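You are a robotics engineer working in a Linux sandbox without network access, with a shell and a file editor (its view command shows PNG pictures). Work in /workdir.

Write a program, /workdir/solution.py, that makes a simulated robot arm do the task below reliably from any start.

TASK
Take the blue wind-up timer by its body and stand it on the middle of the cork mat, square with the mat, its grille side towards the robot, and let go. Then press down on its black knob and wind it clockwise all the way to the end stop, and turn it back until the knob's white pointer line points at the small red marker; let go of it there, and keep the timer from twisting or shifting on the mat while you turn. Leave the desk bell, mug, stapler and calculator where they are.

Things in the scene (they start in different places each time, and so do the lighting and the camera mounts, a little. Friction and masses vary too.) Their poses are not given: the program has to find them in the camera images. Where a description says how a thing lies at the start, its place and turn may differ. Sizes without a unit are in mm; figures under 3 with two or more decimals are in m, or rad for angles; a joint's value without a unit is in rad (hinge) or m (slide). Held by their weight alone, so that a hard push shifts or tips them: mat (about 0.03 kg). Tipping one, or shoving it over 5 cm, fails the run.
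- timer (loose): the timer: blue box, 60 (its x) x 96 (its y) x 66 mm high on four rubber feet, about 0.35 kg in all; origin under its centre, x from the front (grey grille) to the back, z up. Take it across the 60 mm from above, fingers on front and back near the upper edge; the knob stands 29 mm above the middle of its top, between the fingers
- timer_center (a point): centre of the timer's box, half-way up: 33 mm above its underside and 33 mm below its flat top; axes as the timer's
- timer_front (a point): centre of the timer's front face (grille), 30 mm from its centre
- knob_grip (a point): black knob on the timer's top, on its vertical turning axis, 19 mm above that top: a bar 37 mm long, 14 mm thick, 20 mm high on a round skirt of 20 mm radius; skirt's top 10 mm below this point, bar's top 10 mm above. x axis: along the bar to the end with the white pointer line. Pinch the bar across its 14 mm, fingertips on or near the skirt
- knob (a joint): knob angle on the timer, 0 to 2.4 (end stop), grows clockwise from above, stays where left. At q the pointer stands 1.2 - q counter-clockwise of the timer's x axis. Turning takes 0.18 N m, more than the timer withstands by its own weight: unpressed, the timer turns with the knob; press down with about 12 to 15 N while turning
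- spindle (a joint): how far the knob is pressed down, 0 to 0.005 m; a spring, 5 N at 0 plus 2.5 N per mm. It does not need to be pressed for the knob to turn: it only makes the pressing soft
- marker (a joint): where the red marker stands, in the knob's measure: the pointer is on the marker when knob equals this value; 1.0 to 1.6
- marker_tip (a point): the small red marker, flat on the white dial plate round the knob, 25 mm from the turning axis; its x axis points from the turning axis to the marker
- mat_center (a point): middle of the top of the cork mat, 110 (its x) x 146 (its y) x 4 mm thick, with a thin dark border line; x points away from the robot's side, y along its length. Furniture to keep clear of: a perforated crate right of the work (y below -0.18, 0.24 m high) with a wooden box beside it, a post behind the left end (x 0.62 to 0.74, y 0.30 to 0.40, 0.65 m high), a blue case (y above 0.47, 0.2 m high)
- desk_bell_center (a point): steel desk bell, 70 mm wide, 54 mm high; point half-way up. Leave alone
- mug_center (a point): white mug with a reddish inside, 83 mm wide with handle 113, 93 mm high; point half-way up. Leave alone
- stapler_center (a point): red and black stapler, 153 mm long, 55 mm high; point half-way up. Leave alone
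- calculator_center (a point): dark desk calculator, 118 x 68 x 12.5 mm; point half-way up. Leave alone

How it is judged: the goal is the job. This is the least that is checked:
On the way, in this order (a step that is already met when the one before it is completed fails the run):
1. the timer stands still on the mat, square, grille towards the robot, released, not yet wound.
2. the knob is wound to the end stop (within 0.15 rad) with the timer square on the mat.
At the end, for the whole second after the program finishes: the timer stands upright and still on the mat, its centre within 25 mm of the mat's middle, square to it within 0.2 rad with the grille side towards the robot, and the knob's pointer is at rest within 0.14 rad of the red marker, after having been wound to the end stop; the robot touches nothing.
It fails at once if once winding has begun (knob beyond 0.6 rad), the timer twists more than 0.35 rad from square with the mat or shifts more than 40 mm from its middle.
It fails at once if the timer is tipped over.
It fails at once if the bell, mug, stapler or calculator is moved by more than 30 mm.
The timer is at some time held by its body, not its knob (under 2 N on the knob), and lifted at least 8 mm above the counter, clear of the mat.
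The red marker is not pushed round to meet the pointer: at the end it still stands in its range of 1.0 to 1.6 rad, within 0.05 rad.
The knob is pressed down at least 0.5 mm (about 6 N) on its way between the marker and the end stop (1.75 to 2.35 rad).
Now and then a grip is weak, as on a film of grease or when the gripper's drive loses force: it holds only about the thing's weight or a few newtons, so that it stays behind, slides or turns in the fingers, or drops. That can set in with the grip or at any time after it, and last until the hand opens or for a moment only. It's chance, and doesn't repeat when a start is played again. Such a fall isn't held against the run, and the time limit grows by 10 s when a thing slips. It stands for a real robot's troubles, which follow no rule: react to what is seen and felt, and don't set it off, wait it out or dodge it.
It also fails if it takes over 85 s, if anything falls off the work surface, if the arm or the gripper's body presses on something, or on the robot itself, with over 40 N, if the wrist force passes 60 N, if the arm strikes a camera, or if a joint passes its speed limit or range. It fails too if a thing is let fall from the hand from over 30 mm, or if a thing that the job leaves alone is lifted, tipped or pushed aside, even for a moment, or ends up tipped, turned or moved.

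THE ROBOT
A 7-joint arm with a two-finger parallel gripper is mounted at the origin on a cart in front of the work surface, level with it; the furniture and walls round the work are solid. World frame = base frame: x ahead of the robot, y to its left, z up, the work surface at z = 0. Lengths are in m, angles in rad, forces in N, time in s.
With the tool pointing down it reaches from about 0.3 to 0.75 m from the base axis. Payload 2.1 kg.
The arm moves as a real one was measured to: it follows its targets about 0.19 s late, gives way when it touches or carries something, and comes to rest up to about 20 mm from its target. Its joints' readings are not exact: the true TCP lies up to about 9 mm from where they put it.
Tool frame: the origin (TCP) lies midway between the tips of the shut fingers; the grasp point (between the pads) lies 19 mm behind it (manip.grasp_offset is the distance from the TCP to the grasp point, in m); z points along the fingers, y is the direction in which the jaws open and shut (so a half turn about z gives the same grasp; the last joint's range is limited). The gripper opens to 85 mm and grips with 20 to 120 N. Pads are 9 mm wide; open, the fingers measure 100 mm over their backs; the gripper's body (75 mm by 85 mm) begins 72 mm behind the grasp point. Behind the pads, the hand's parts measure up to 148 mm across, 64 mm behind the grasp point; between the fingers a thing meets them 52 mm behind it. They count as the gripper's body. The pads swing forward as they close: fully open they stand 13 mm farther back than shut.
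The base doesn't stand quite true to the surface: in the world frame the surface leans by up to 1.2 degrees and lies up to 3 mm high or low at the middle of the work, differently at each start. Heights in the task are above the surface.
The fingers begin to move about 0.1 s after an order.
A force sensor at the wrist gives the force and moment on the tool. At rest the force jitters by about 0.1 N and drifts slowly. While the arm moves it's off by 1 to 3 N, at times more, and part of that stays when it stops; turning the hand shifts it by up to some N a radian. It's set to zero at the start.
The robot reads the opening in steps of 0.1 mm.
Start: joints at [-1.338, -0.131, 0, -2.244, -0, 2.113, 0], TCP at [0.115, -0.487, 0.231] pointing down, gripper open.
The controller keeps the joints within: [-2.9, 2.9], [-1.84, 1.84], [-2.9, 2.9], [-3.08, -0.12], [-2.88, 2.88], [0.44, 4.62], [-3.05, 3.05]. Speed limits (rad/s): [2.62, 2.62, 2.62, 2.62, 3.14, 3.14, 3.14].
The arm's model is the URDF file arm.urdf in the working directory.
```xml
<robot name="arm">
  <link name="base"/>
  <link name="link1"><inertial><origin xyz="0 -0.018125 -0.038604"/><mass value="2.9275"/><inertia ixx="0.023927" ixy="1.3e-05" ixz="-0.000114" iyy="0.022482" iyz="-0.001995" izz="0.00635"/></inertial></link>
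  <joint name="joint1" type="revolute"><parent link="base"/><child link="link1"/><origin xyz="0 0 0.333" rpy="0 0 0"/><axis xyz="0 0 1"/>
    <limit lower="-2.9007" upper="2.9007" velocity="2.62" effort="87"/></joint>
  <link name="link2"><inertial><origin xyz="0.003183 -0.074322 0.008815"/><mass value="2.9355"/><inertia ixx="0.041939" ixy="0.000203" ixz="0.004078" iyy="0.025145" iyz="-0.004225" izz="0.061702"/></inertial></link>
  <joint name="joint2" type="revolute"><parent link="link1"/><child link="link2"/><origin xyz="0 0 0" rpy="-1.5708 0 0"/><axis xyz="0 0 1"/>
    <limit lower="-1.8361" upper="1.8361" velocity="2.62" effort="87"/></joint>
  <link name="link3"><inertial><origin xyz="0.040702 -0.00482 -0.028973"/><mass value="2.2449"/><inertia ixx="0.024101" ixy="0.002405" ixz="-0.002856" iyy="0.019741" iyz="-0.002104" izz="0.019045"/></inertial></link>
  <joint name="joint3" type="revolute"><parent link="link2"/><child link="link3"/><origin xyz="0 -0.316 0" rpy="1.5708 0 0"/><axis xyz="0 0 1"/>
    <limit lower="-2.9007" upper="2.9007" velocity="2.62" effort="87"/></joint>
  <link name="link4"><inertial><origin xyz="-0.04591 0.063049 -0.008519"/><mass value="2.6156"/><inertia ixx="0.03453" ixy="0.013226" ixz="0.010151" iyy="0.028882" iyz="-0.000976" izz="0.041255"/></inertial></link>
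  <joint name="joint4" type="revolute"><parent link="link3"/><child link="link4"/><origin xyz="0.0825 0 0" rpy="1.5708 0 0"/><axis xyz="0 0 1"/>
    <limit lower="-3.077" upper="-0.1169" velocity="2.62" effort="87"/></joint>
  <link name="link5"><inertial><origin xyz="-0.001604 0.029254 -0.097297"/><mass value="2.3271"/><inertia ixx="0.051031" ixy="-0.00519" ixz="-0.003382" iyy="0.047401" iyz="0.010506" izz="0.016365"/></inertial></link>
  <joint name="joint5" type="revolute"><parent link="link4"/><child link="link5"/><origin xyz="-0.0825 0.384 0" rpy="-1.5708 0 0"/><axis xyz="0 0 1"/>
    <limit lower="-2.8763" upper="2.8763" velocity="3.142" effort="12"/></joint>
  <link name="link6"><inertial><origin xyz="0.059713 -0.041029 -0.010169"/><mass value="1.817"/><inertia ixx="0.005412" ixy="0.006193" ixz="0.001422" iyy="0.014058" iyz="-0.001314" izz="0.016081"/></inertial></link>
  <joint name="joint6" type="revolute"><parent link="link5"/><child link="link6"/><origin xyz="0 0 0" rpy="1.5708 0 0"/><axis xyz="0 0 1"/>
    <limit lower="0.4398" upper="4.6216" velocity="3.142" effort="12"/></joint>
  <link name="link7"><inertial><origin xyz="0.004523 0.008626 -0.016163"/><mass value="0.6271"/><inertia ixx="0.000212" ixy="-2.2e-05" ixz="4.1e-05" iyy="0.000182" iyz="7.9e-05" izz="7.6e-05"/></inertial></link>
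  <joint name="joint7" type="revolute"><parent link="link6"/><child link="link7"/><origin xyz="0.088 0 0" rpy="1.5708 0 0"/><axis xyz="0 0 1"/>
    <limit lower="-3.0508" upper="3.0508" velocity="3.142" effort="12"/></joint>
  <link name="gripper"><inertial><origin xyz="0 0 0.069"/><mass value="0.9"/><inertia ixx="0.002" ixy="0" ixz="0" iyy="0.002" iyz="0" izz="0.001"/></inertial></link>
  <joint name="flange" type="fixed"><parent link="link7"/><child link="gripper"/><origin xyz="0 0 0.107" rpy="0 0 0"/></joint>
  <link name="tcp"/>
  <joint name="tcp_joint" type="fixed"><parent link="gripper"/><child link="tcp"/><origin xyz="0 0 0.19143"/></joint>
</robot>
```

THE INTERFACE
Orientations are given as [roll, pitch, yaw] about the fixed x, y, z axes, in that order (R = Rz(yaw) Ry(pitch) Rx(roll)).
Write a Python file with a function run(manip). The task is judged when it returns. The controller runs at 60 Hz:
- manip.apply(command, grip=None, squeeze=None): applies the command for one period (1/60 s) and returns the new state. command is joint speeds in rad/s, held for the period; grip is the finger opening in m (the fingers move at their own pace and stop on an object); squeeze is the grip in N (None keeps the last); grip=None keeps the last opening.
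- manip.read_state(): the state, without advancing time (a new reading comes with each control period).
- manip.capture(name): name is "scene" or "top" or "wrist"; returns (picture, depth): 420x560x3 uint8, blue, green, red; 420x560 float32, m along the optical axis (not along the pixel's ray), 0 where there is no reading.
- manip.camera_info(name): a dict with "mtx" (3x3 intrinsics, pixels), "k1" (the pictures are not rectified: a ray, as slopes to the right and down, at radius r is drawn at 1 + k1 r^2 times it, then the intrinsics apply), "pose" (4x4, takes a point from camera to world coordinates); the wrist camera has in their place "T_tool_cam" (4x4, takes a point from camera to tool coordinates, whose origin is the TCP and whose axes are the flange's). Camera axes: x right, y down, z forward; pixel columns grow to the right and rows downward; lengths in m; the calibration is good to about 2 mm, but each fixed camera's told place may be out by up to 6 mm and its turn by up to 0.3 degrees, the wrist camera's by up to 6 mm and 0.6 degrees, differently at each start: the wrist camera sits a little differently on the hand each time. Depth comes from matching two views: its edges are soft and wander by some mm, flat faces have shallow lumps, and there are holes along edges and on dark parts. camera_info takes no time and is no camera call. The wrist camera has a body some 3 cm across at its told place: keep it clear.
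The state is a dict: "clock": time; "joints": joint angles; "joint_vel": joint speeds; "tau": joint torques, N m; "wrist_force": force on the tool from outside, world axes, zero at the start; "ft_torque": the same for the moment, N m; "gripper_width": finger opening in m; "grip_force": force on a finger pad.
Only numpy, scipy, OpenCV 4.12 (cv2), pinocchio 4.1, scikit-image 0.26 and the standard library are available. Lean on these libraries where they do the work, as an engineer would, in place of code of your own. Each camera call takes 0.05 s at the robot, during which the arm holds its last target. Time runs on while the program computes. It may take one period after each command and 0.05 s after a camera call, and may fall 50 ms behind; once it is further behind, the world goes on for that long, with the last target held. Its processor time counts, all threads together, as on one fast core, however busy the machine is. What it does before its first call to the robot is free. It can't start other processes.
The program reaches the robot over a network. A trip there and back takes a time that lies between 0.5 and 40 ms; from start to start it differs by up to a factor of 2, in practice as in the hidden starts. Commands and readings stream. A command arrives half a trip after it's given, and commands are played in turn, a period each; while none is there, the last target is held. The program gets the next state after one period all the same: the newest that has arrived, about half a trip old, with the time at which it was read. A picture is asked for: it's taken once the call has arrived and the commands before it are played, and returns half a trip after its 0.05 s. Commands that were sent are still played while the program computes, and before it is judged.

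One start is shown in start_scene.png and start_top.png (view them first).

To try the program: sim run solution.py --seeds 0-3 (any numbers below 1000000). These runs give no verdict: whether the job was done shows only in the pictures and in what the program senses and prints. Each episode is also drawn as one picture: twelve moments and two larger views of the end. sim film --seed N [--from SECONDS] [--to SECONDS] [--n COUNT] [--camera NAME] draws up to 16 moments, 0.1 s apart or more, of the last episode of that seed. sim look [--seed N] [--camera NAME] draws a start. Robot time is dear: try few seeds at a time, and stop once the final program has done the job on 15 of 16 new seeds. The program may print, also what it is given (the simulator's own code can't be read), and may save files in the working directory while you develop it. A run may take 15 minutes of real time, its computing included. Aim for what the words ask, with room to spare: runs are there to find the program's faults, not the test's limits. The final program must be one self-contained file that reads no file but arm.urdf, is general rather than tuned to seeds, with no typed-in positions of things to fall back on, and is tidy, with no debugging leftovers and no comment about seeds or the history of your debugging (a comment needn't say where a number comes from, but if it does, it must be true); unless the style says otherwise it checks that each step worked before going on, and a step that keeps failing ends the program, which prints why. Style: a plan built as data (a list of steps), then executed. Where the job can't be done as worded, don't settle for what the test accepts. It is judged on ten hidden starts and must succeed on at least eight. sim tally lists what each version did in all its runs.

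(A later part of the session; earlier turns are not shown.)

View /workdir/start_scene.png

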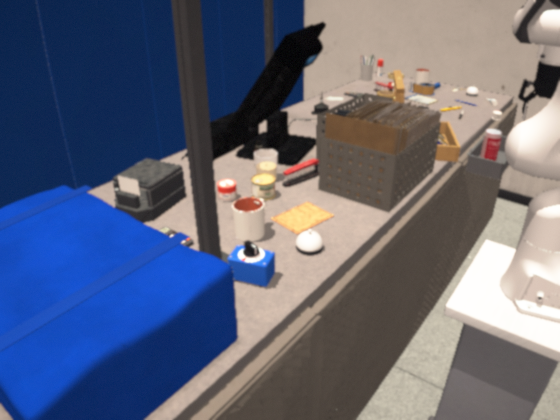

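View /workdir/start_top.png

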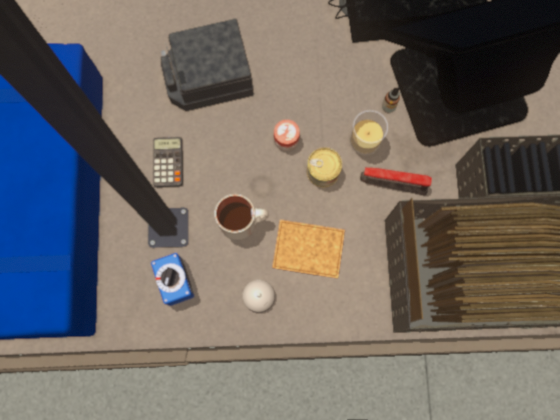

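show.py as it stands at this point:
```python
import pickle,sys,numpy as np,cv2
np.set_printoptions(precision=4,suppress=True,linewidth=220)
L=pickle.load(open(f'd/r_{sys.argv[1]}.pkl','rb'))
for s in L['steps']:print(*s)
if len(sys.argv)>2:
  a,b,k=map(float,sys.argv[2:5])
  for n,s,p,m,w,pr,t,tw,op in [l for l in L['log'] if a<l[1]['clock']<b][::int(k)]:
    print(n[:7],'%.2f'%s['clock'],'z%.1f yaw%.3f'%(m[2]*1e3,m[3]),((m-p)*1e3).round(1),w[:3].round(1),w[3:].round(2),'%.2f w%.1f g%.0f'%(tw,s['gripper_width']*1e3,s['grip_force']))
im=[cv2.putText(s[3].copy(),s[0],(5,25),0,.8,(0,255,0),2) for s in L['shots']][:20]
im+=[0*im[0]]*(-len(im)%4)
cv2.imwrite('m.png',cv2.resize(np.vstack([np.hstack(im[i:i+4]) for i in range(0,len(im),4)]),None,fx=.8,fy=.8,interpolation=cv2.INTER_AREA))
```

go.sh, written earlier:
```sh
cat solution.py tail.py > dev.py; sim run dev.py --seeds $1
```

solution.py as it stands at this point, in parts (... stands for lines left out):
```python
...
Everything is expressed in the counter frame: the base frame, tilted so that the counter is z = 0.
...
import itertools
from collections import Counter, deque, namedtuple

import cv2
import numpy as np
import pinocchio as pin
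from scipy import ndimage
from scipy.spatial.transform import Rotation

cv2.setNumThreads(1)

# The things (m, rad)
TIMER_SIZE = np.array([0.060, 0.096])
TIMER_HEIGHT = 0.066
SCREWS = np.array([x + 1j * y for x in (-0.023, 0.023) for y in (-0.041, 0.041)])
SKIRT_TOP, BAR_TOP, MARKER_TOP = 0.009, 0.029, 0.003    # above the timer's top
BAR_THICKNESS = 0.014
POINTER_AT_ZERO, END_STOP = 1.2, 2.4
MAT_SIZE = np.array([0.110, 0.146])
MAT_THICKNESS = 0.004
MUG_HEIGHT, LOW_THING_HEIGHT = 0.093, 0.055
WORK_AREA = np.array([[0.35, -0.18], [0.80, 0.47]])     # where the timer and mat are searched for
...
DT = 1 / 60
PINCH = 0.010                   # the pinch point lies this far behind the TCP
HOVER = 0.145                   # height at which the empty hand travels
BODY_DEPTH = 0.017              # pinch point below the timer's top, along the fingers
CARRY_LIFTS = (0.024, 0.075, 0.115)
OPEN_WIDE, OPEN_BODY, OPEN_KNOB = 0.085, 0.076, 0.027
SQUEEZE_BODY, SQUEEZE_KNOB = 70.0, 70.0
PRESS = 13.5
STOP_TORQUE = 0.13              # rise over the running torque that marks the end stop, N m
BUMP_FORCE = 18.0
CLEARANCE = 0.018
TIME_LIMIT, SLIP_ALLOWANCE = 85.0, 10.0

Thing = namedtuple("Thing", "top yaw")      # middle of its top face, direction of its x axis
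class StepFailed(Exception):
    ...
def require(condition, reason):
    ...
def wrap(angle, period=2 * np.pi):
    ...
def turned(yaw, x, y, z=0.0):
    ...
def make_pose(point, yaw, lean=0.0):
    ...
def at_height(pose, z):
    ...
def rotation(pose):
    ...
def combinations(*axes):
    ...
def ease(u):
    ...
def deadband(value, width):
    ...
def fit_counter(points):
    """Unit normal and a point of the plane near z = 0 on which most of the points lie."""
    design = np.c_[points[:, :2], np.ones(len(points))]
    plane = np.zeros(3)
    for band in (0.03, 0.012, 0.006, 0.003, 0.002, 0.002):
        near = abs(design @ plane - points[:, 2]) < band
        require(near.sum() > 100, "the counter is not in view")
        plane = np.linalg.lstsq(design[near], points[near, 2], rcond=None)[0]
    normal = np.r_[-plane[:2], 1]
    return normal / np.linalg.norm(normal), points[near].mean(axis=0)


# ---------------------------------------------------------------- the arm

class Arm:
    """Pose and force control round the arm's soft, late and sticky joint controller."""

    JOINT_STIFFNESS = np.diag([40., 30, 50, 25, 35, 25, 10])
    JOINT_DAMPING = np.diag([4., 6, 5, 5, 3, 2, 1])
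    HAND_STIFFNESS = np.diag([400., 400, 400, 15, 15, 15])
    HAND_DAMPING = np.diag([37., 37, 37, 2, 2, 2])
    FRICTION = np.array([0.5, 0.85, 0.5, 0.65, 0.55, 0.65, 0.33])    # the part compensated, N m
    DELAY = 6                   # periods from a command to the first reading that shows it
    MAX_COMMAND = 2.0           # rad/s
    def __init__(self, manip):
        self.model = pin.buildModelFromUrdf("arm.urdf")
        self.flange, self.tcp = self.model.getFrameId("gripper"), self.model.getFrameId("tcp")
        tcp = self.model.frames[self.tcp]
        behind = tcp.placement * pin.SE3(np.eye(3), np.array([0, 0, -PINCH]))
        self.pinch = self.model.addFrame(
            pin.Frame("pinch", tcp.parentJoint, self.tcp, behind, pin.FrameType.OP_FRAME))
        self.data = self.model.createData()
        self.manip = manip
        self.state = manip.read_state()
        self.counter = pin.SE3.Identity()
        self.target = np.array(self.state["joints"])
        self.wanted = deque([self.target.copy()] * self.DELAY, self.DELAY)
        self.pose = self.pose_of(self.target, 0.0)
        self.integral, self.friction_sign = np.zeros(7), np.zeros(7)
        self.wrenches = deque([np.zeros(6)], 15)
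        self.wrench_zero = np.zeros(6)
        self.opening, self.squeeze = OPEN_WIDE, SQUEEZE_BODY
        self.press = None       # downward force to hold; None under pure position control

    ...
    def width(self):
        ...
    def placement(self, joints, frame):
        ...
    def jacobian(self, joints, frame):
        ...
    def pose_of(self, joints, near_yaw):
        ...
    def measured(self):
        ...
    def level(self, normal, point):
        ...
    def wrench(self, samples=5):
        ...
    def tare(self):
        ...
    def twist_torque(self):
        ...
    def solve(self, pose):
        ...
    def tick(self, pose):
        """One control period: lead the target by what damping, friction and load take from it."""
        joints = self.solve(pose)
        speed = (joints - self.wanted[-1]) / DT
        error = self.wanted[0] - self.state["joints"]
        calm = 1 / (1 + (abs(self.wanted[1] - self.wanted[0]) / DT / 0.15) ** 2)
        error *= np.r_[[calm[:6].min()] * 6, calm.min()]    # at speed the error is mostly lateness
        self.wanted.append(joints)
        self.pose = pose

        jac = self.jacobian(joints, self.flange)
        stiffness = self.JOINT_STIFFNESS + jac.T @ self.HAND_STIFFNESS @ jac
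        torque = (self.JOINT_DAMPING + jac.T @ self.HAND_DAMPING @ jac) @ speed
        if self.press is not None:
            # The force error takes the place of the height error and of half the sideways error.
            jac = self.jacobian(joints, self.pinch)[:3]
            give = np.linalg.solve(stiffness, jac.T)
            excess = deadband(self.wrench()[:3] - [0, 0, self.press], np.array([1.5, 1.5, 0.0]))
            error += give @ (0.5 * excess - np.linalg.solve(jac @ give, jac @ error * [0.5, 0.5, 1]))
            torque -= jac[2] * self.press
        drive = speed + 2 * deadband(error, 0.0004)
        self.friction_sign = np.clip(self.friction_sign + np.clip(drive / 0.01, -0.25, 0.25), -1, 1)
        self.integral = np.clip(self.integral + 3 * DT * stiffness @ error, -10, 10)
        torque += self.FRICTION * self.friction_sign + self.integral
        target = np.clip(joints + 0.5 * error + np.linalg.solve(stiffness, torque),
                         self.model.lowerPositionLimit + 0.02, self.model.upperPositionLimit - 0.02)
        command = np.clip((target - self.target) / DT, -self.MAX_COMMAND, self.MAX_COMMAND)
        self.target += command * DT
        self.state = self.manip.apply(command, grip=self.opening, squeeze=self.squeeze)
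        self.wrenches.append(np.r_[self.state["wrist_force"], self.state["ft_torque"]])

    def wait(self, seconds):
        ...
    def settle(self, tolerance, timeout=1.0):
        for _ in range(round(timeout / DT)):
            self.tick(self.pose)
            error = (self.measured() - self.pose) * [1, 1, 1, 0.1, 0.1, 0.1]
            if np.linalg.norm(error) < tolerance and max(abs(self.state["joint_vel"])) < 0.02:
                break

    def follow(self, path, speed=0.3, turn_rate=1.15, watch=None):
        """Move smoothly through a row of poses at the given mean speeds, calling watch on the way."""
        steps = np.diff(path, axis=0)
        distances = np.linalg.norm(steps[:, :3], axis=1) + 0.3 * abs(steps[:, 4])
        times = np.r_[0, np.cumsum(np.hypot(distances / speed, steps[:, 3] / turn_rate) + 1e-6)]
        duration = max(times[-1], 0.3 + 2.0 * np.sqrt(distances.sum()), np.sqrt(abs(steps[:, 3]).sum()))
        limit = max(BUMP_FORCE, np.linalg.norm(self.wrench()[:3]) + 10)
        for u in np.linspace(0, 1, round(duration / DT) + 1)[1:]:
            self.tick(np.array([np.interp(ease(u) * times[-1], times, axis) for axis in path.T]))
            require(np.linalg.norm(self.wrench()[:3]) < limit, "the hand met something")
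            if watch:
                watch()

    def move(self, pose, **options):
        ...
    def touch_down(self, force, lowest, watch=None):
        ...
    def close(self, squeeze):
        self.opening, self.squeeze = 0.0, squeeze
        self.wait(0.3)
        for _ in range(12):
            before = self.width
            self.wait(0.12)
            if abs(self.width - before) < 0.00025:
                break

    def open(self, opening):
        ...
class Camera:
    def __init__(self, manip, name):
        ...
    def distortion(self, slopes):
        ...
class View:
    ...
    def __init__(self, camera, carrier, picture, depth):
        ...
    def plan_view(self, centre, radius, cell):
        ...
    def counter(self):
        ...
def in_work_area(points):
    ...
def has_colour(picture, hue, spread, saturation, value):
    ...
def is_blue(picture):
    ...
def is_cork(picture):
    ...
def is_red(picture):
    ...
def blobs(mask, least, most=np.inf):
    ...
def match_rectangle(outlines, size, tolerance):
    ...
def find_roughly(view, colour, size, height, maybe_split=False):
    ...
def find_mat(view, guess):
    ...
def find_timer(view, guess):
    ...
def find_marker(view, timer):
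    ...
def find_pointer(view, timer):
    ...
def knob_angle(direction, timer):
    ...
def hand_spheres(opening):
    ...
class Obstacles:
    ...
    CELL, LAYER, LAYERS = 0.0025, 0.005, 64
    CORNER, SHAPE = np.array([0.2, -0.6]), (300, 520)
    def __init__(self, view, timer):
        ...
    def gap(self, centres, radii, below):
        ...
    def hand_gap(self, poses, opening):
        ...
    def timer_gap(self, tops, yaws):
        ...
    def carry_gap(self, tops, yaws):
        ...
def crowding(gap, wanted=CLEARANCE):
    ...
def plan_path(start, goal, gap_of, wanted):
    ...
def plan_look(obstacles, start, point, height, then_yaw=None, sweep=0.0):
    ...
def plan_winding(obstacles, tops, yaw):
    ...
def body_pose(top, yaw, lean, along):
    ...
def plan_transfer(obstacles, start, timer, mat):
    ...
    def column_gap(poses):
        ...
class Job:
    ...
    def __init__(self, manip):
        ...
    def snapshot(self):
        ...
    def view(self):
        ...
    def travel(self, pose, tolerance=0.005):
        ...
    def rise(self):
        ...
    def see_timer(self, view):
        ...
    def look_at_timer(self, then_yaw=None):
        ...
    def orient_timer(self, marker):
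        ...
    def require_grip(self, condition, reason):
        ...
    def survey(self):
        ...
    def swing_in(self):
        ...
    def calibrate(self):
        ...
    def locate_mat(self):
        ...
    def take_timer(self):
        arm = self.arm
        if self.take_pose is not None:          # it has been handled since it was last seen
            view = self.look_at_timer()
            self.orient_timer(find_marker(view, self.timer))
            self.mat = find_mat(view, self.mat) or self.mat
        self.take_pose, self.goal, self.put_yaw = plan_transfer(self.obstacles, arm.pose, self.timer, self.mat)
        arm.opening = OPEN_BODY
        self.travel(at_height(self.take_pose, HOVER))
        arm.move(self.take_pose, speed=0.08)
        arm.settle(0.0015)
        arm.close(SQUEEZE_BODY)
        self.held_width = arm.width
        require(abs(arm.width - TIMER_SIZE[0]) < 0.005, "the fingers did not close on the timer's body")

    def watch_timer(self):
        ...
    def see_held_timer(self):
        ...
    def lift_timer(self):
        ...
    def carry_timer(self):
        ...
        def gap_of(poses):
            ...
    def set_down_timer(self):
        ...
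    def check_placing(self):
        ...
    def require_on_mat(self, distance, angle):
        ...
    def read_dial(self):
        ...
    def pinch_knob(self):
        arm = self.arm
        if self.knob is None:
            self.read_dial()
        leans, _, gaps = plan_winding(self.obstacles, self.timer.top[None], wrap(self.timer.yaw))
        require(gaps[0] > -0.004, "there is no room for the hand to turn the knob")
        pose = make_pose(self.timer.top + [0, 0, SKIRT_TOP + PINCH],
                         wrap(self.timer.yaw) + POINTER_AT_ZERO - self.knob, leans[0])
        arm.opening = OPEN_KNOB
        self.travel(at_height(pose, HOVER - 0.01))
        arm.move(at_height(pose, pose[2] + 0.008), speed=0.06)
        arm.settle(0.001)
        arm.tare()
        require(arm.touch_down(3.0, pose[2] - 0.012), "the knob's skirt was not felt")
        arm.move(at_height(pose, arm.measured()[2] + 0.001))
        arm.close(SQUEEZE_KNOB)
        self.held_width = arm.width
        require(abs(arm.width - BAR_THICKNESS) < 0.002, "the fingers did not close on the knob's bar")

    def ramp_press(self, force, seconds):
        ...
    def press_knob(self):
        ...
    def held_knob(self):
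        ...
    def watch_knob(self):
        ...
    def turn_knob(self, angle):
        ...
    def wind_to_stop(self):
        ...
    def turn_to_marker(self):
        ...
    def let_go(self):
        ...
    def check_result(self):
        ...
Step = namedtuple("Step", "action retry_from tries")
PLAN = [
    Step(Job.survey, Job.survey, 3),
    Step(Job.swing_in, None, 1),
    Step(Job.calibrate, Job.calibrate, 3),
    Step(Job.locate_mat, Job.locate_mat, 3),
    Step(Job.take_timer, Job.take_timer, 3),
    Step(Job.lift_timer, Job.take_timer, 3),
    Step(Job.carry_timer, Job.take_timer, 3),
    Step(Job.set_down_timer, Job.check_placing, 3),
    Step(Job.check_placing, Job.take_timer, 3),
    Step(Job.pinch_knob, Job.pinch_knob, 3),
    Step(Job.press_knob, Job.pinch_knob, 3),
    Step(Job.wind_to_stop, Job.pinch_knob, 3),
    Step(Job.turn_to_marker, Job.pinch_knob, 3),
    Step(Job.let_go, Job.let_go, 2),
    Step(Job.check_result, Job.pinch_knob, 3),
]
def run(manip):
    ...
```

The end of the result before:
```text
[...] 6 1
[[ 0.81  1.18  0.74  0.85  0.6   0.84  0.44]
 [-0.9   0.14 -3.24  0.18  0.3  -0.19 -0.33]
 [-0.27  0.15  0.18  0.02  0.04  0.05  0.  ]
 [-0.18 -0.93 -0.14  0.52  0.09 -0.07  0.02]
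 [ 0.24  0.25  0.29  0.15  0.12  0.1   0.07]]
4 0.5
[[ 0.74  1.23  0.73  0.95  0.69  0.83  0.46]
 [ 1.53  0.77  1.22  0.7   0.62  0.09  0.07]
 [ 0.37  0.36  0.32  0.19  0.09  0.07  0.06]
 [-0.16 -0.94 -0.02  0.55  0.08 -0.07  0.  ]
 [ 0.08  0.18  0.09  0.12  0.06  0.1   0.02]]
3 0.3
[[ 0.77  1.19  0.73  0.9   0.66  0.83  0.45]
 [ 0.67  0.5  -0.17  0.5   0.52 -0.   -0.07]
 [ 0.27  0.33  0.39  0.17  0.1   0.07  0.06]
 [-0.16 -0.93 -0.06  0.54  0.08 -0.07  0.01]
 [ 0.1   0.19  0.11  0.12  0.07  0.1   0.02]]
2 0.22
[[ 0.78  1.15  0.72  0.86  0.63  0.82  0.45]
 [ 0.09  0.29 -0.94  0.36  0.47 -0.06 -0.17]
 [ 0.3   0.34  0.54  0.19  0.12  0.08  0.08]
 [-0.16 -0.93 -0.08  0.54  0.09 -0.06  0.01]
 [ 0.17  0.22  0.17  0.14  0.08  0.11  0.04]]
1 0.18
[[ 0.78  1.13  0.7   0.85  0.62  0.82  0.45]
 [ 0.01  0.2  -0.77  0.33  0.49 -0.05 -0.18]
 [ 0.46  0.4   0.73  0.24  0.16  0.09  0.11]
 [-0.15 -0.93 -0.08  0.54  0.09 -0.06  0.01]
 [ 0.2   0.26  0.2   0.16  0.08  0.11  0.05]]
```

```bash
cd /workdir; cat > ed.py <<'E'
s=open('solution.py').read()
def R(a,b):
    global s
    assert s.count(a)==1,(s.count(a),a)
    s=s.replace(a,b);open('solution.py','w').write(s)
E
python3 - <<'E'
from ed import R
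R('from scipy.spatial','from scipy.interpolate import CubicSpline\nfrom scipy.spatial')
R('np.diag([4., 6, 5, 5, 3, 2, 1])','np.diag([4., 6.3, 5, 5.3, 3.4, 2, 1])\n    MOTOR_INERTIA = np.diag([0.2, 0.2, 0.2, 0.1, 0.06, 0.05, 0.03])')
R('''        self.integral, self.friction_sign = np.zeros(7), np.zeros(7)
''','''        self.integral, self.friction_sign, self.smooth_speed = np.zeros((3, 7))
''')
R('''@ jac) @ speed
''','''@ jac) @ speed
        torque += (pin.crba(self.model, self.data, joints) + self.MOTOR_INERTIA) @ acceleration
''')
R('''        error = self.wanted[0] -''','''        acceleration = 0.5 * (speed - self.smooth_speed) / DT
        self.smooth_speed += acceleration * DT
        error = self.wanted[0] -''')
R('what damping, friction and load','what inertia, damping, friction and load')
R('joints + 0.5 * error','joints + 0.3 * error')
R('self.integral + 3 * DT','self.integral + 2.5 * DT')
R('turn_rate=1.15','turn_rate=1.1')
R('''0.3 + 2.0 * np.sqrt(distances.sum()), np.sqrt(abs(steps[:, 3]).sum()))''','''0.35 + 2.3 * np.sqrt(distances.sum()), np.sqrt(abs(steps[:, 3]).sum()))
        u = np.linspace(0, 1, round(duration / DT))
        progress = np.cumsum(ease(u / 0.4) * ease((1 - u) / 0.4))''')
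R('''        for u in np.linspace(0, 1, round(duration / DT) + 1)[1:]:
            self.tick(np.array([np.interp(ease(u) * times[-1], times, axis) for axis in path.T]))
''','''        for pose in CubicSpline(times / times[-1], path)(progress / progress[-1]):
            self.tick(pose)
''')
R('''        self.opening, self.squeeze = 0.0, squeeze
''','''        """Close gently, then tighten."""
        self.opening, self.squeeze = 0.0, 20.0
''')
R('''0.00025:
                break
''','''0.00025:
                break
        self.squeeze = squeeze
        self.wait(0.35)
''')
R('PRESS = 13.5','PAD_GIVE = 0.003                # at that squeeze the opening reads this much under the thing held\nPRESS = 13.5')
R('abs(arm.width - TIMER_SIZE[0]) < 0.005, "the fingers did not close on the timer\'s body"','abs(arm.width + PAD_GIVE - TIMER_SIZE[0]) < 0.005, "the fingers are not on the timer\'s body"')
R('abs(arm.width - BAR_THICKNESS) < 0.002, "the fingers did not close on the knob\'s bar"','abs(arm.width + PAD_GIVE - BAR_THICKNESS) < 0.002, "the fingers are not tight on the knob\'s bar"')
E
sh go.sh 25; python3 show.py 902413 25 50 8
```

View /workdir/m.png

```text
seed 25: ran (42.5 s, 0.47 s of it while the program computed)
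  peaks (forces smoothed over 0.04 s; joint_speed as a share of its limit): {'wrist_N': 14.79, 'joint_speed': 0.59}
  printed:
        plan_transfer take [0.5661 0.0028 0.0498 0.014  0.     0.    ] off [ 0.     0.    -0.017] shift [0. 0.] mat [0.5149 0.1786 0.0063]
        plan_winding lean [-0.] gap [0.0959]
    Done: knob at 1.368, marker at 1.367; the timer stands 1.9 mm from the mat's middle, -0.004 rad from square.
    key 902413 mingap (47, 'set_down_timer') shift [-0.0086  0.009 ] cam [-0.0048 -0.0015 -0.    ] F [-0.47  0.34 12.57 -0.21] [ 1.5   1.92 15.24  0.23]
seed 25 drawn, picture: /workdir/pics/film_4_25.png
1 run
survey 0.0 [ 0.5575  0.0118  0.066  -1.5378] [0.5045 0.1845 0.004  0.2031] None None 0.085344
swing_in 2.5 [ 0.5575  0.0118  0.066  -1.5378] [0.5045 0.1845 0.004  0.2031] None None 0.085008
calibrate 7.5 [0.5661 0.0028 0.0668 1.5848] [0.5045 0.1845 0.004  0.2031] None 1.372919136379292 0.085008
locate_mat 10.1 [0.5661 0.0028 0.0668 1.5848] [0.5149 0.1786 0.0063 0.1849] None 1.372919136379292 0.085008
take_timer 15.8 [0.5661 0.0028 0.0668 1.5848] [0.5149 0.1786 0.0063 0.1849] None 1.372919136379292 0.057232
lift_timer 16.7 [0.5636 0.0027 0.0889 1.5855] [0.5149 0.1786 0.0063 0.1849] None 1.372919136379292 0.057232
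carry_timer 18.4 [0.5143 0.1781 0.0924 0.1842] [0.5149 0.1786 0.0063 0.1849] None 1.372919136379292 0.057232
set_down_timer 22.6 [0.5153 0.1786 0.0727 0.185 ] [0.5149 0.1786 0.0063 0.1849] None 1.372919136379292 0.076048
check_placing 25.3 [0.5152 0.1773 0.072  0.184 ] [0.5144 0.179  0.0057 0.1859] 0.21885478702254413 1.3670777374652594 0.076048
pinch_knob 30.4 [0.5152 0.1773 0.072  0.184 ] [0.5144 0.179  0.0057 0.1859] 0.21885478702254413 1.3670777374652594 0.010416
press_knob 31.1 [0.5152 0.1773 0.072  0.184 ] [0.5144 0.179  0.0057 0.1859] 0.21885478702254413 1.3670777374652594 0.010416
wind_to_stop 36.4 [0.5153 0.1778 0.0722 0.1632] [0.5144 0.179  0.0057 0.1859] 0.21885478702254413 1.3670777374652594 0.010416
turn_to_marker 38.2 [0.5152 0.1773 0.072  0.1455] [0.5144 0.179  0.0057 0.1859] 0.21885478702254413 1.3670777374652594 0.010416
let_go 40.0 [0.5152 0.1773 0.072  0.1455] [0.5144 0.179  0.0057 0.1859] None 1.3670777374652594 0.026992
check_result 41.0 [0.516  0.1754 0.0718 0.1698] [0.5151 0.1772 0.0056 0.1737] 1.3679088203305858 1.3670777374652594 0.026992
check_p 25.02 z155.0 yaw0.399 [ 0.1  0.1  0.  -1.1 -0.4 -0.3] [0.2 0.2 2.9] [-0.01  0.1   0.01] 0.01 w76.0 g0
check_p 25.15 z155.0 yaw0.399 [ 0.1 -0.1 -0.  -0.8 -0.3 -0.2] [0.4 0.2 3. ] [-0.01  0.09  0.01] 0.01 w76.0 g0
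pinch_k 25.35 z155.0 yaw0.400 [ 0.1 -0.1 -0.  -0.5 -0.2 -0.1] [0.4 0.1 3. ] [-0.01  0.1   0.01] 0.01 w76.0 g0
pinch_k 25.48 z154.9 yaw0.400 [  2.1   0.2   0.5 -20.1  -0.2  -0.2] [0.5 0.  3. ] [-0.01  0.1   0.01] 0.01 w72.5 g0
pinch_k 25.62 z154.0 yaw0.439 [  9.3   0.8   2.1 -79.2   2.9   0.2] [1.2 0.2 2.9] [0.02 0.02 0.01] 0.01 w52.6 g0
pinch_k 25.75 z150.0 yaw0.565 [  13.9    1.4    2.4 -118.6    7.7    3.2] [1.1 0.2 2.6] [-0.02  0.02  0.  ] 0.00 w32.6 g0
pinch_k 25.88 z144.9 yaw0.743 [  13.6    2.7    1.9 -116.8    7.7    7.1] [ 0.6 -0.4  2.7] [-0.01  0.09  0.01] 0.01 w27.0 g0
pinch_k 26.02 z140.4 yaw0.920 [  12.6    3.1    1.9 -108.9    6.3    9.2] [ 1.7 -0.1  2.8] [-0.02  0.1   0.01] 0.01 w27.0 g0
pinch_k 26.15 z136.5 yaw1.080 [  7.2   2.4   0.8 -57.8   5.2  10.2] [ 0.4 -0.5  3.1] [-0.03  0.14  0.01] 0.01 w27.0 g0
pinch_k 26.28 z134.6 yaw1.160 [ 1.5  0.9 -0.4 -5.   4.8 10. ] [-0.3  0.3  2.5] [-0.06  0.16  0.01] 0.01 w27.0 g0
pinch_k 26.42 z134.6 yaw1.169 [ 0.9  0.4 -0.4  3.7  3.7  8.2] [0.1 0.  3.4] [-0.04  0.11  0.01] 0.01 w27.0 g0
pinch_k 26.55 z134.4 yaw1.169 [ 1.1  0.1 -0.6  3.4  2.8  5.5] [0.3 0.2 3. ] [-0.05  0.09  0.  ] 0.00 w27.0 g0
pinch_k 26.68 z134.3 yaw1.169 [ 0.4 -0.1 -0.7  3.9  2.7  3.5] [ 0.4 -0.   2.9] [-0.04  0.1   0.01] 0.01 w27.0 g0
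pinch_k 26.82 z134.6 yaw1.169 [-0.1 -0.1 -0.4  3.8  2.2  2.2] [ 0.4 -0.1  3.1] [-0.05  0.11  0.01] 0.01 w27.0 g0
pinch_k 26.95 z135.0 yaw1.168 [-0.3 -0.   0.   3.   1.4  1.3] [ 0.4 -0.1  3.1] [-0.04  0.11  0.01] 0.01 w27.0 g0
pinch_k 27.08 z135.2 yaw1.167 [-0.3 -0.1  0.2  2.   0.8  0.7] [ 0.5 -0.1  3. ] [-0.04  0.12  0.01] 0.01 w27.0 g0
pinch_k 27.22 z135.2 yaw1.166 [-0.2 -0.2  0.2  1.3  0.5  0.5] [ 0.7 -0.   3.1] [-0.04  0.12  0.01] 0.01 w27.0 g0
pinch_k 27.35 z135.1 yaw1.166 [-0.2 -0.2  0.1  0.8  0.3  0.3] [ 0.5 -0.1  3.2] [-0.05  0.11  0.01] 0.01 w27.0 g0
pinch_k 27.48 z135.0 yaw1.166 [-0.2 -0.1  2.5  0.5  0.2  0.2] [ 0.7 -0.   3. ] [-0.04  0.1   0.01] 0.01 w27.0 g0
pinch_k 27.62 z132.1 yaw1.165 [-0.7 -0.2  8.   0.3 -0.5 -0.6] [-0.   0.   3.6] [-0.04  0.1   0.01] 0.01 w27.0 g0
pinch_k 27.75 z122.6 yaw1.165 [-1.1 -0.4  8.9  0.3 -1.  -1. ] [-0.2  0.2  3.3] [-0.05  0.11  0.  ] 0.00 w27.0 g0
pinch_k 27.88 z111.3 yaw1.165 [-1.2 -0.4  7.3  0.2 -0.8 -0.5] [ 0.2 -0.5  3.5] [-0.05  0.1   0.  ] 0.00 w27.0 g0
pinch_k 28.02 z101.8 yaw1.165 [-0.9 -0.3  2.5  0.1 -0.5 -0.1] [ 0.7 -0.5  3.1] [-0.04  0.11  0.01] 0.01 w27.0 g0
pinch_k 28.15 z98.7 yaw1.165 [-0.7 -0.2 -0.2  0.1 -0.3  0. ] [-0.   0.4  2.8] [-0.05  0.1   0.01] 0.01 w27.0 g0
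pinch_k 28.28 z98.7 yaw1.165 [-0.6 -0.2 -0.3  0.3 -0.2 -0.2] [-0.2  0.4  3.1] [-0.05  0.09  0.01] 0.01 w27.0 g0
pinch_k 28.42 z98.7 yaw1.165 [-0.6 -0.2  0.1  0.4 -0.1 -0.3] [-0.1  0.   0.1] [ 0.  0. -0.] -0.00 w27.0 g0
pinch_k 28.55 z98.3 yaw1.165 [-0.8 -0.3  1.1  0.3  0.6  0.2] [ 0.2 -0.2  0.1] [ 0.01 -0.01  0.  ] 0.00 w27.0 g0
pinch_k 28.68 z97.3 yaw1.165 [-0.6 -0.3  1.6  0.1  0.5  0.1] [ 0.3 -0.1  0. ] [0.   0.02 0.  ] 0.00 w27.0 g0
pinch_k 28.82 z96.1 yaw1.165 [-0.  -0.1  1.9 -0.1 -0.6 -0.9] [ 0.5 -0.2 -0.2] [0.   0.01 0.  ] 0.00 w27.0 g0
pinch_k 28.95 z94.3 yaw1.165 [ 0.1 -0.   1.5 -0.2 -0.4 -0.7] [ 0.2 -0.3  0. ] [ 0.01  0.01 -0.  ] -0.00 w27.0 g0
pinch_k 29.08 z92.6 yaw1.165 [ 0.3  0.1  1.3 -0.2 -0.4 -0.6] [ 0.1 -0.2  1.6] [-0.04  0.12  0.  ] 0.00 w27.0 g2
pinch_k 29.22 z92.6 yaw1.165 [ 0.3  0.1  1.5 -0.4 -0.5 -0.6] [-1.  -0.8  4.6] [-0.15  0.49 -0.  ] -0.00 w27.0 g2
pinch_k 29.35 z92.7 yaw1.165 [ 0.3  0.1  0.4 -0.4 -0.6 -0.7] [-1.  -1.   4.4] [-0.17  0.51  0.  ] 0.00 w27.0 g2
pinch_k 29.48 z92.8 yaw1.165 [ 0.4  0.1 -0.6 -0.4 -0.7 -0.9] [-0.8 -1.   1.6] [-0.15  0.43  0.01] 0.01 w27.0 g1
pinch_k 29.62 z92.8 yaw1.165 [ 0.3  0.1 -0.8 -0.4 -0.6 -0.9] [-0.9 -1.   1.7] [-0.14  0.41  0.01] 0.01 w27.0 g1
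pinch_k 29.75 z93.0 yaw1.164 [ 0.1  0.5 -0.6 -0.9 -1.  -0.1] [-1.2 -0.7  3.1] [0.04 0.6  0.  ] 0.00 w21.1 g2
pinch_k 29.88 z93.7 yaw1.164 [ 0.3  0.8  0.1 -1.3 -2.1 -0.6] [ 0.8 -0.6 -1.2] [ 0.03  0.02 -0.01] -0.01 w12.9 g24
pinch_k 30.02 z93.7 yaw1.164 [ 0.3  0.8  0.1 -1.3 -2.1 -0.6] [ 0.5 -0.1 -1.1] [ 0.13  0.04 -0.01] -0.01 w12.9 g24
pinch_k 30.15 z93.9 yaw1.164 [ 0.5  0.8  0.3 -1.3 -2.3 -0.9] [ 0.5 -0.2 -0.5] [0.13 0.03 0.01] 0.01 w10.4 g74
pinch_k 30.28 z93.9 yaw1.164 [ 0.4  0.8  0.3 -1.3 -2.3 -0.9] [ 0.5  0.  -0.6] [ 0.14  0.03 -0.  ] -0.00 w10.4 g74
press_k 30.42 z93.9 yaw1.164 [ 0.5  0.8  0.3 -1.3 -2.3 -0.9] [ 0.5  0.2 -0.8] [0.13 0.04 0.  ] 0.00 w10.4 g74
press_k 30.55 z93.7 yaw1.164 [ 0.4  0.8  0.1 -1.3 -2.  -0.6] [ 0.7 -0.1  0.6] [ 0.15  0.01 -0.  ] -0.00 w10.4 g75
press_k 30.68 z93.2 yaw1.164 [ 0.1  0.7 -0.4 -1.3 -1.4  0.1] [1.1 0.3 5.1] [ 0.18 -0.09 -0.  ] -0.00 w10.4 g75
press_k 30.82 z92.1 yaw1.164 [-0.2  0.6 -1.5 -1.3 -0.2  1.4] [3.4 1.1 7.1] [ 0.4  -0.77  0.  ] 0.00 w10.4 g75
press_k 30.95 z90.6 yaw1.164 [ 0.   0.7 -3.  -1.3 -0.4  1.3] [ 1.4  0.4 10.3] [ 0.29 -0.24 -0.  ] -0.00 w10.4 g76
press_k 31.08 z89.1 yaw1.164 [-0.1  0.7 -4.5 -1.3  0.1  1.9] [ 1.5  0.7 14.1] [ 0.26 -0.25 -0.  ] -0.00 w10.4 g76
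wind_to 31.22 z89.0 yaw1.164 [-0.   0.7 -4.5  2.3  0.1  1.8] [ 1.3  0.8 14.7] [ 0.24 -0.18  0.  ] 0.00 w10.4 g76
wind_to 31.35 z89.1 yaw1.158 [ 0.1  0.6 -4.5 73.5  0.2  1.6] [ 0.3  1.3 14.6] [0.37 0.04 0.02] 0.02 w10.4 g76
wind_to 31.48 z89.1 yaw1.060 [ 0.1  0.7 -4.5 95.4  1.4  0.3] [ 0.5  0.5 15.1] [0.32 0.05 0.18] 0.18 w10.4 g76
wind_to 31.62 z89.2 yaw0.939 [ 0.1  0.7 -4.4 51.2  1.6 -0.4] [ 0.8  1.2 14.4] [0.34 0.13 0.18] 0.18 w10.4 g76
wind_to 31.75 z89.3 yaw0.892 [ 0.1  0.7 -4.3  8.   1.6 -0.6] [ 0.3  0.7 13.8] [0.33 0.16 0.16] 0.16 w10.4 g76
wind_to 31.88 z89.3 yaw0.892 [ 0.1  0.7 -4.3  8.   1.5 -0.6] [ 0.   0.6 13.5] [0.34 0.18 0.17] 0.17 w10.4 g76
wind_to 32.08 z89.3 yaw0.891 [ 0.1  0.7 -4.3  7.9  1.5 -0.6] [-0.1  0.7 13.6] [0.39 0.19 0.17] 0.17 w10.4 g76
wind_to 32.22 z89.3 yaw0.889 [ 0.1  0.7 -4.3 14.1  1.5 -0.4] [ 0.1  0.6 13.7] [0.38 0.18 0.17] 0.17 w10.4 g76
wind_to 32.35 z89.3 yaw0.873 [ 0.1  0.7 -4.3 27.3  1.2  0.1] [ 0.6  0.6 14. ] [0.4  0.19 0.18] 0.18 w10.4 g76
wind_to 32.48 z89.3 yaw0.834 [ 0.1  0.7 -4.3 45.6  1.1  0.1] [ 0.4  0.9 14.4] [0.44 0.2  0.17] 0.17 w10.4 g76
wind_to 32.62 z89.3 yaw0.767 [ 0.1  0.7 -4.3 65.6  0.7  0.6] [ 0.1  0.4 14.4] [0.31 0.17 0.18] 0.18 w10.4 g76
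wind_to 32.75 z89.4 yaw0.668 [ 0.2  0.7 -4.2 83.7  0.2  1.9] [ 0.5  0.5 14. ] [0.43 0.23 0.18] 0.18 w10.4 g76
wind_to 32.88 z89.4 yaw0.541 [ 0.2  0.7 -4.2 97.6  0.3  2.2] [ 0.3  0.9 14.1] [0.47 0.22 0.18] 0.18 w10.4 g76
wind_to 33.02 z89.5 yaw0.394 [  0.2   0.7  -4.1 104.7   0.6   1.3] [-0.1  1.1 13.4] [0.48 0.22 0.18] 0.18 w10.4 g76
wind_to 33.15 z89.6 yaw0.236 [  0.2   0.7  -4.  104.5   0.7   0.5] [ 0.6  0.7 13.9] [0.52 0.21 0.18] 0.18 w10.4 g76
wind_to 33.28 z89.6 yaw0.079 [  0.2   0.7  -4.  104.1   0.5   0.1] [-0.1  1.1 12.7] [0.56 0.19 0.17] 0.17 w10.4 g76
wind_to 33.42 z89.7 yaw-0.078 [  0.2   0.7  -3.9 103.9   0.4  -0.3] [ 0.3  1.2 13.1] [0.6  0.14 0.18] 0.18 w10.4 g76
wind_to 33.55 z89.7 yaw-0.236 [  0.3   0.7  -3.8 103.7   0.2  -0.5] [ 0.8  1.4 13. ] [0.62 0.11 0.18] 0.18 w10.4 g76
wind_to 33.68 z89.8 yaw-0.393 [ 0.3  0.7 -3.8 99.  -0.1 -0.7] [ 0.2  1.4 13.2] [0.65 0.05 0.18] 0.18 w10.4 g76
wind_to 33.82 z89.8 yaw-0.541 [ 0.3  0.7 -3.8 85.9 -0.4 -0.8] [ 0.3  1.7 13.5] [0.68 0.01 0.18] 0.18 w10.4 g76
wind_to 33.95 z89.8 yaw-0.670 [ 0.3  0.7 -3.8 67.4 -0.6 -0.8] [ 0.5  1.4 13. ] [ 0.69 -0.03  0.18] 0.18 w10.4 g76
wind_to 34.08 z89.8 yaw-0.770 [ 0.3  0.7 -3.8 46.6 -0.7 -0.8] [ 0.8  1.4 12.9] [ 0.67 -0.06  0.17] 0.17 w10.4 g76
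wind_to 34.22 z89.8 yaw-0.840 [ 0.3  0.7 -3.8 26.3 -0.7 -0.8] [ 0.9  1.5 13.2] [ 0.66 -0.11  0.17] 0.17 w10.4 g76
wind_to 34.35 z89.8 yaw-0.880 [ 0.2  0.7 -3.8  9.5  0.1 -0.5] [ 1.   1.  13.8] [ 0.59 -0.15  0.16] 0.16 w10.4 g76
wind_to 34.48 z89.7 yaw-0.895 [ 0.3  0.6 -3.8  0.   1.  -0.4] [ 0.5  1.2 13.6] [ 0.61 -0.11  0.16] 0.16 w10.4 g76
wind_to 34.62 z89.7 yaw-0.896 [ 0.3  0.7 -3.9 -0.8  1.1 -0.6] [ 0.7  1.4 13.6] [ 0.6  -0.11  0.16] 0.16 w10.4 g76
wind_to 34.75 z89.7 yaw-0.896 [ 0.3  0.7 -3.9 -0.6  1.1 -0.8] [ 0.8  1.4 13.7] [ 0.61 -0.1   0.14] 0.14 w10.4 g76
wind_to 34.95 z89.7 yaw-0.896 [ 0.3  0.7 -3.9 11.3  1.1 -0.9] [ 0.7  1.4 13.7] [ 0.63 -0.1   0.15] 0.15 w10.4 g76
wind_to 35.08 z89.7 yaw-0.912 [ 0.3  0.6 -3.9 10.9  1.  -1. ] [ 0.7  1.1 13.7] [ 0.64 -0.1   0.17] 0.17 w10.4 g76
wind_to 35.22 z89.7 yaw-0.928 [ 0.3  0.7 -3.9 10.8  0.7 -1.1] [ 0.7  1.5 13.4] [ 0.64 -0.11  0.17] 0.17 w10.4 g76
wind_to 35.35 z89.7 yaw-0.944 [ 0.3  0.6 -3.9 10.7  0.7 -1.2] [ 0.7  1.1 13.2] [ 0.67 -0.11  0.17] 0.17 w10.4 g76
wind_to 35.48 z89.7 yaw-0.960 [ 0.3  0.6 -3.9 10.6  0.7 -1.2] [ 0.8  1.8 13.7] [ 0.67 -0.11  0.17] 0.17 w10.4 g76
wind_to 35.62 z89.7 yaw-0.976 [ 0.3  0.6 -3.9 10.6  0.7 -1.2] [ 1.   1.5 13.6] [ 0.67 -0.13  0.16] 0.16 w10.4 g76
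wind_to 35.75 z89.6 yaw-0.993 [ 0.3  0.6 -4.  10.4  0.7 -1.3] [ 0.7  1.3 13.7] [ 0.69 -0.14  0.17] 0.17 w10.4 g76
wind_to 35.88 z89.6 yaw-1.009 [ 0.3  0.6 -4.  10.4  0.6 -1.3] [ 1.   1.7 13.3] [ 0.7  -0.14  0.17] 0.17 w10.4 g76
wind_to 36.02 z89.6 yaw-1.025 [ 0.2  0.6 -4.  10.3  0.6 -1.3] [ 0.9  1.4 13.5] [ 0.7  -0.14  0.17] 0.17 w10.4 g76
wind_to 36.15 z89.6 yaw-1.040 [ 0.3  0.6 -4.  10.8  0.5 -1.3] [ 0.9  1.6 13.4] [ 0.7  -0.15  0.2 ] 0.20 w10.4 g76
wind_to 36.28 z89.6 yaw-1.055 [ 0.2  0.4 -4.  12.   0.2 -1.7] [ 0.5  1.2 13.4] [ 0.66 -0.14  0.23] 0.23 w10.4 g76
turn_to 36.48 z89.5 yaw-1.079 [ 0.2 -0.1 -4.1 -4.2 -0.  -2.4] [ 0.5  1.1 13.5] [ 0.62 -0.11  0.22] 0.22 w10.4 g76
turn_to 36.62 z89.5 yaw-1.079 [  0.2  -0.1  -4.1 -23.2  -0.9  -2.5] [ 0.6  1.3 13.8] [ 0.59 -0.11  0.2 ] 0.20 w10.4 g76
turn_to 36.75 z89.5 yaw-1.053 [  0.2  -0.1  -4.1 -57.9  -1.6  -2.7] [ 0.6  1.1 13.8] [ 0.53 -0.13  0.01] 0.01 w10.4 g76
turn_to 36.88 z89.5 yaw-0.983 [  0.2  -0.1  -4.1 -99.3   0.3  -2.4] [ 1.1  1.3 14.1] [ 0.59 -0.1  -0.2 ] -0.20 w10.4 g76
turn_to 37.02 z89.5 yaw-0.858 [   0.2   -0.1   -4.1 -122.8    1.3   -2. ] [ 0.2  0.6 13.6] [ 0.58 -0.08 -0.2 ] -0.20 w10.4 g76
turn_to 37.15 z89.5 yaw-0.703 [   0.2   -0.1   -4.  -124.5    1.9   -1.6] [ 1.2  1.2 13.6] [ 0.55 -0.04 -0.2 ] -0.20 w10.4 g76
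turn_to 37.28 z89.6 yaw-0.545 [   0.2   -0.1   -4.  -123.5    2.3   -1.2] [ 0.5  1.3 13. ] [ 0.55 -0.01 -0.21] -0.21 w10.4 g76
turn_to 37.42 z89.6 yaw-0.388 [   0.2   -0.1   -4.  -121.4    2.4   -0.7] [-0.3  0.8 13.7] [ 0.52  0.04 -0.21] -0.21 w10.4 g76
turn_to 37.55 z89.7 yaw-0.235 [   0.1   -0.1   -3.9 -101.4    2.8   -0.2] [ 0.3  1.5 12.8] [ 0.5   0.05 -0.21] -0.21 w10.4 g76
turn_to 37.68 z89.7 yaw-0.115 [  0.1  -0.1  -3.9 -68.1   2.9   0.4] [ 0.9  1.7 13.1] [ 0.52  0.06 -0.2 ] -0.20 w10.4 g76
turn_to 37.82 z89.7 yaw-0.045 [  0.1  -0.1  -3.9 -35.6   2.9   0.6] [ 0.6  1.  13.3] [ 0.5   0.08 -0.19] -0.19 w10.4 g76
turn_to 37.95 z89.7 yaw-0.021 [  0.1  -0.1  -3.9 -17.    2.9   0.6] [ 0.2  1.1 13.5] [ 0.52  0.09 -0.2 ] -0.20 w10.4 g76
turn_to 38.08 z89.6 yaw-0.017 [  0.1  -0.1  -4.  -13.2   2.5  -0.6] [ 0.2  1.1 13.2] [ 0.64  0.08 -0.2 ] -0.20 w10.4 g76
let_go 38.28 z89.6 yaw-0.011 [ 0.1 -0.1 -4.  -7.3  2.3 -1.6] [ 0.4  1.4 13.4] [ 0.64  0.01 -0.21] -0.21 w10.4 g76
let_go 38.42 z89.6 yaw-0.009 [ 0.1 -0.1 -4.  -5.3  2.4 -1.5] [ 0.8  1.2 13.4] [ 0.68 -0.05 -0.2 ] -0.20 w10.4 g76
let_go 38.55 z90.6 yaw-0.008 [ 0.4  0.  -3.  -4.1  0.7 -0.8] [-0.7  0.5 12. ] [ 0.53  0.39 -0.2 ] -0.20 w10.4 g76
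let_go 38.68 z91.9 yaw-0.006 [ 0.5 -0.1 -1.7 -2.1 -0.1 -0.6] [-1.2  0.4  9. ] [ 0.5   0.41 -0.16] -0.16 w10.4 g75
let_go 38.82 z93.4 yaw-0.004 [ 0.7 -0.3 -0.2  0.3 -1.3 -0.6] [-0.7  0.4  4.9] [ 0.51  0.22 -0.12] -0.12 w10.4 g75
let_go 38.95 z93.7 yaw-0.001 [ 0.8 -0.7  0.1  2.8 -1.4 -1. ] [0.2 0.8 1.2] [ 0.57  0.03 -0.04] -0.04 w10.4 g75
let_go 39.08 z93.8 yaw-0.000 [ 0.9 -1.6  0.2  3.5 -1.  -1.9] [ 0.3 -0.8 -0.5] [ 0.09 -0.   -0.01] -0.01 w23.9 g0
let_go 39.22 z93.8 yaw-0.002 [ 1.3 -2.9 -0.4  1.8 -1.3 -2.7] [ 0.3 -0.7 -0. ] [ 0.06 -0.02  0.  ] 0.00 w27.0 g0
let_go 39.35 z94.6 yaw-0.002 [ 1.2 -2.7 -5.7  2.  -1.5 -2.9] [ 0.7 -0.3 -0.5] [ 0.06 -0.01 -0.01] -0.01 w27.0 g0
let_go 39.48 z101.7 yaw-0.001 [  0.3  -1.7 -10.9   2.8  -0.7  -2.5] [ 0.7 -0.5 -0.9] [ 0.08 -0.   -0.01] -0.01 w27.0 g0
let_go 39.62 z115.8 yaw-0.001 [ -0.   -1.1 -10.2   2.8  -0.8  -2.3] [ 1.  -0.2 -0.3] [ 0.07 -0.   -0.  ] -0.00 w27.0 g0
let_go 39.75 z130.4 yaw-0.002 [-0.1 -1.1 -8.   1.9 -1.4 -2. ] [ 0.4 -0.8 -0.2] [ 0.07 -0.01 -0.01] -0.01 w27.0 g0
let_go 39.88 z141.9 yaw-0.003 [-0.2 -1.3 -2.5  1.3 -1.7 -1.8] [ 0.4 -0.9  0.5] [ 0.06 -0.01  0.  ] 0.00 w27.0 g0
check_r 40.02 z145.6 yaw-0.003 [-0.5 -1.3  0.6  1.  -1.5 -1.4] [ 0.7 -0.5  0.4] [ 0.06 -0.01 -0.  ] -0.00 w27.0 g0
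check_r 40.15 z145.6 yaw-0.003 [-3.3 -0.2  0.2  0.5 -0.7 -1. ] [ 0.3 -0.1  0.1] [ 0.07 -0.01 -0.01] -0.01 w27.0 g0
check_r 40.28 z146.5 yaw-0.003 [-9.6  2.3 -0.3  0.2 -1.6 -0.5] [-0.4 -0.2 -0.6] [ 0.08  0.05 -0.01] -0.01 w27.0 g0
check_r 40.42 z148.8 yaw-0.002 [-12.9   4.   -0.2   0.4  -2.4  -0.6] [-0.5 -0.2 -0.3] [ 0.09  0.04 -0.01] -0.01 w27.0 g0
check_r 40.55 z151.2 yaw-0.001 [-12.2   3.9  -0.1   0.5  -2.6  -0.7] [ 0.  -0.3 -0.8] [ 0.06 -0.01 -0.01] -0.01 w27.0 g0
check_r 40.68 z153.2 yaw-0.000 [-11.1   3.5  -0.2   0.6  -2.3  -0.9] [ 0.6 -0.4 -1.1] [ 0.06 -0.01 -0.01] -0.01 w27.0 g0
check_r 40.82 z154.9 yaw0.001 [-5.8  1.8  0.2  0.8 -1.9 -1.1] [ 0.3 -0.3 -0.6] [ 0.04 -0.07 -0.  ] -0.00 w27.0 g0
check_r 40.95 z155.4 yaw0.001 [-1.  -0.   0.4  0.8 -1.2 -1.3] [ 1.1 -0.3 -0.7] [ 0.05 -0.08 -0.  ] -0.00 w27.0 g0
```

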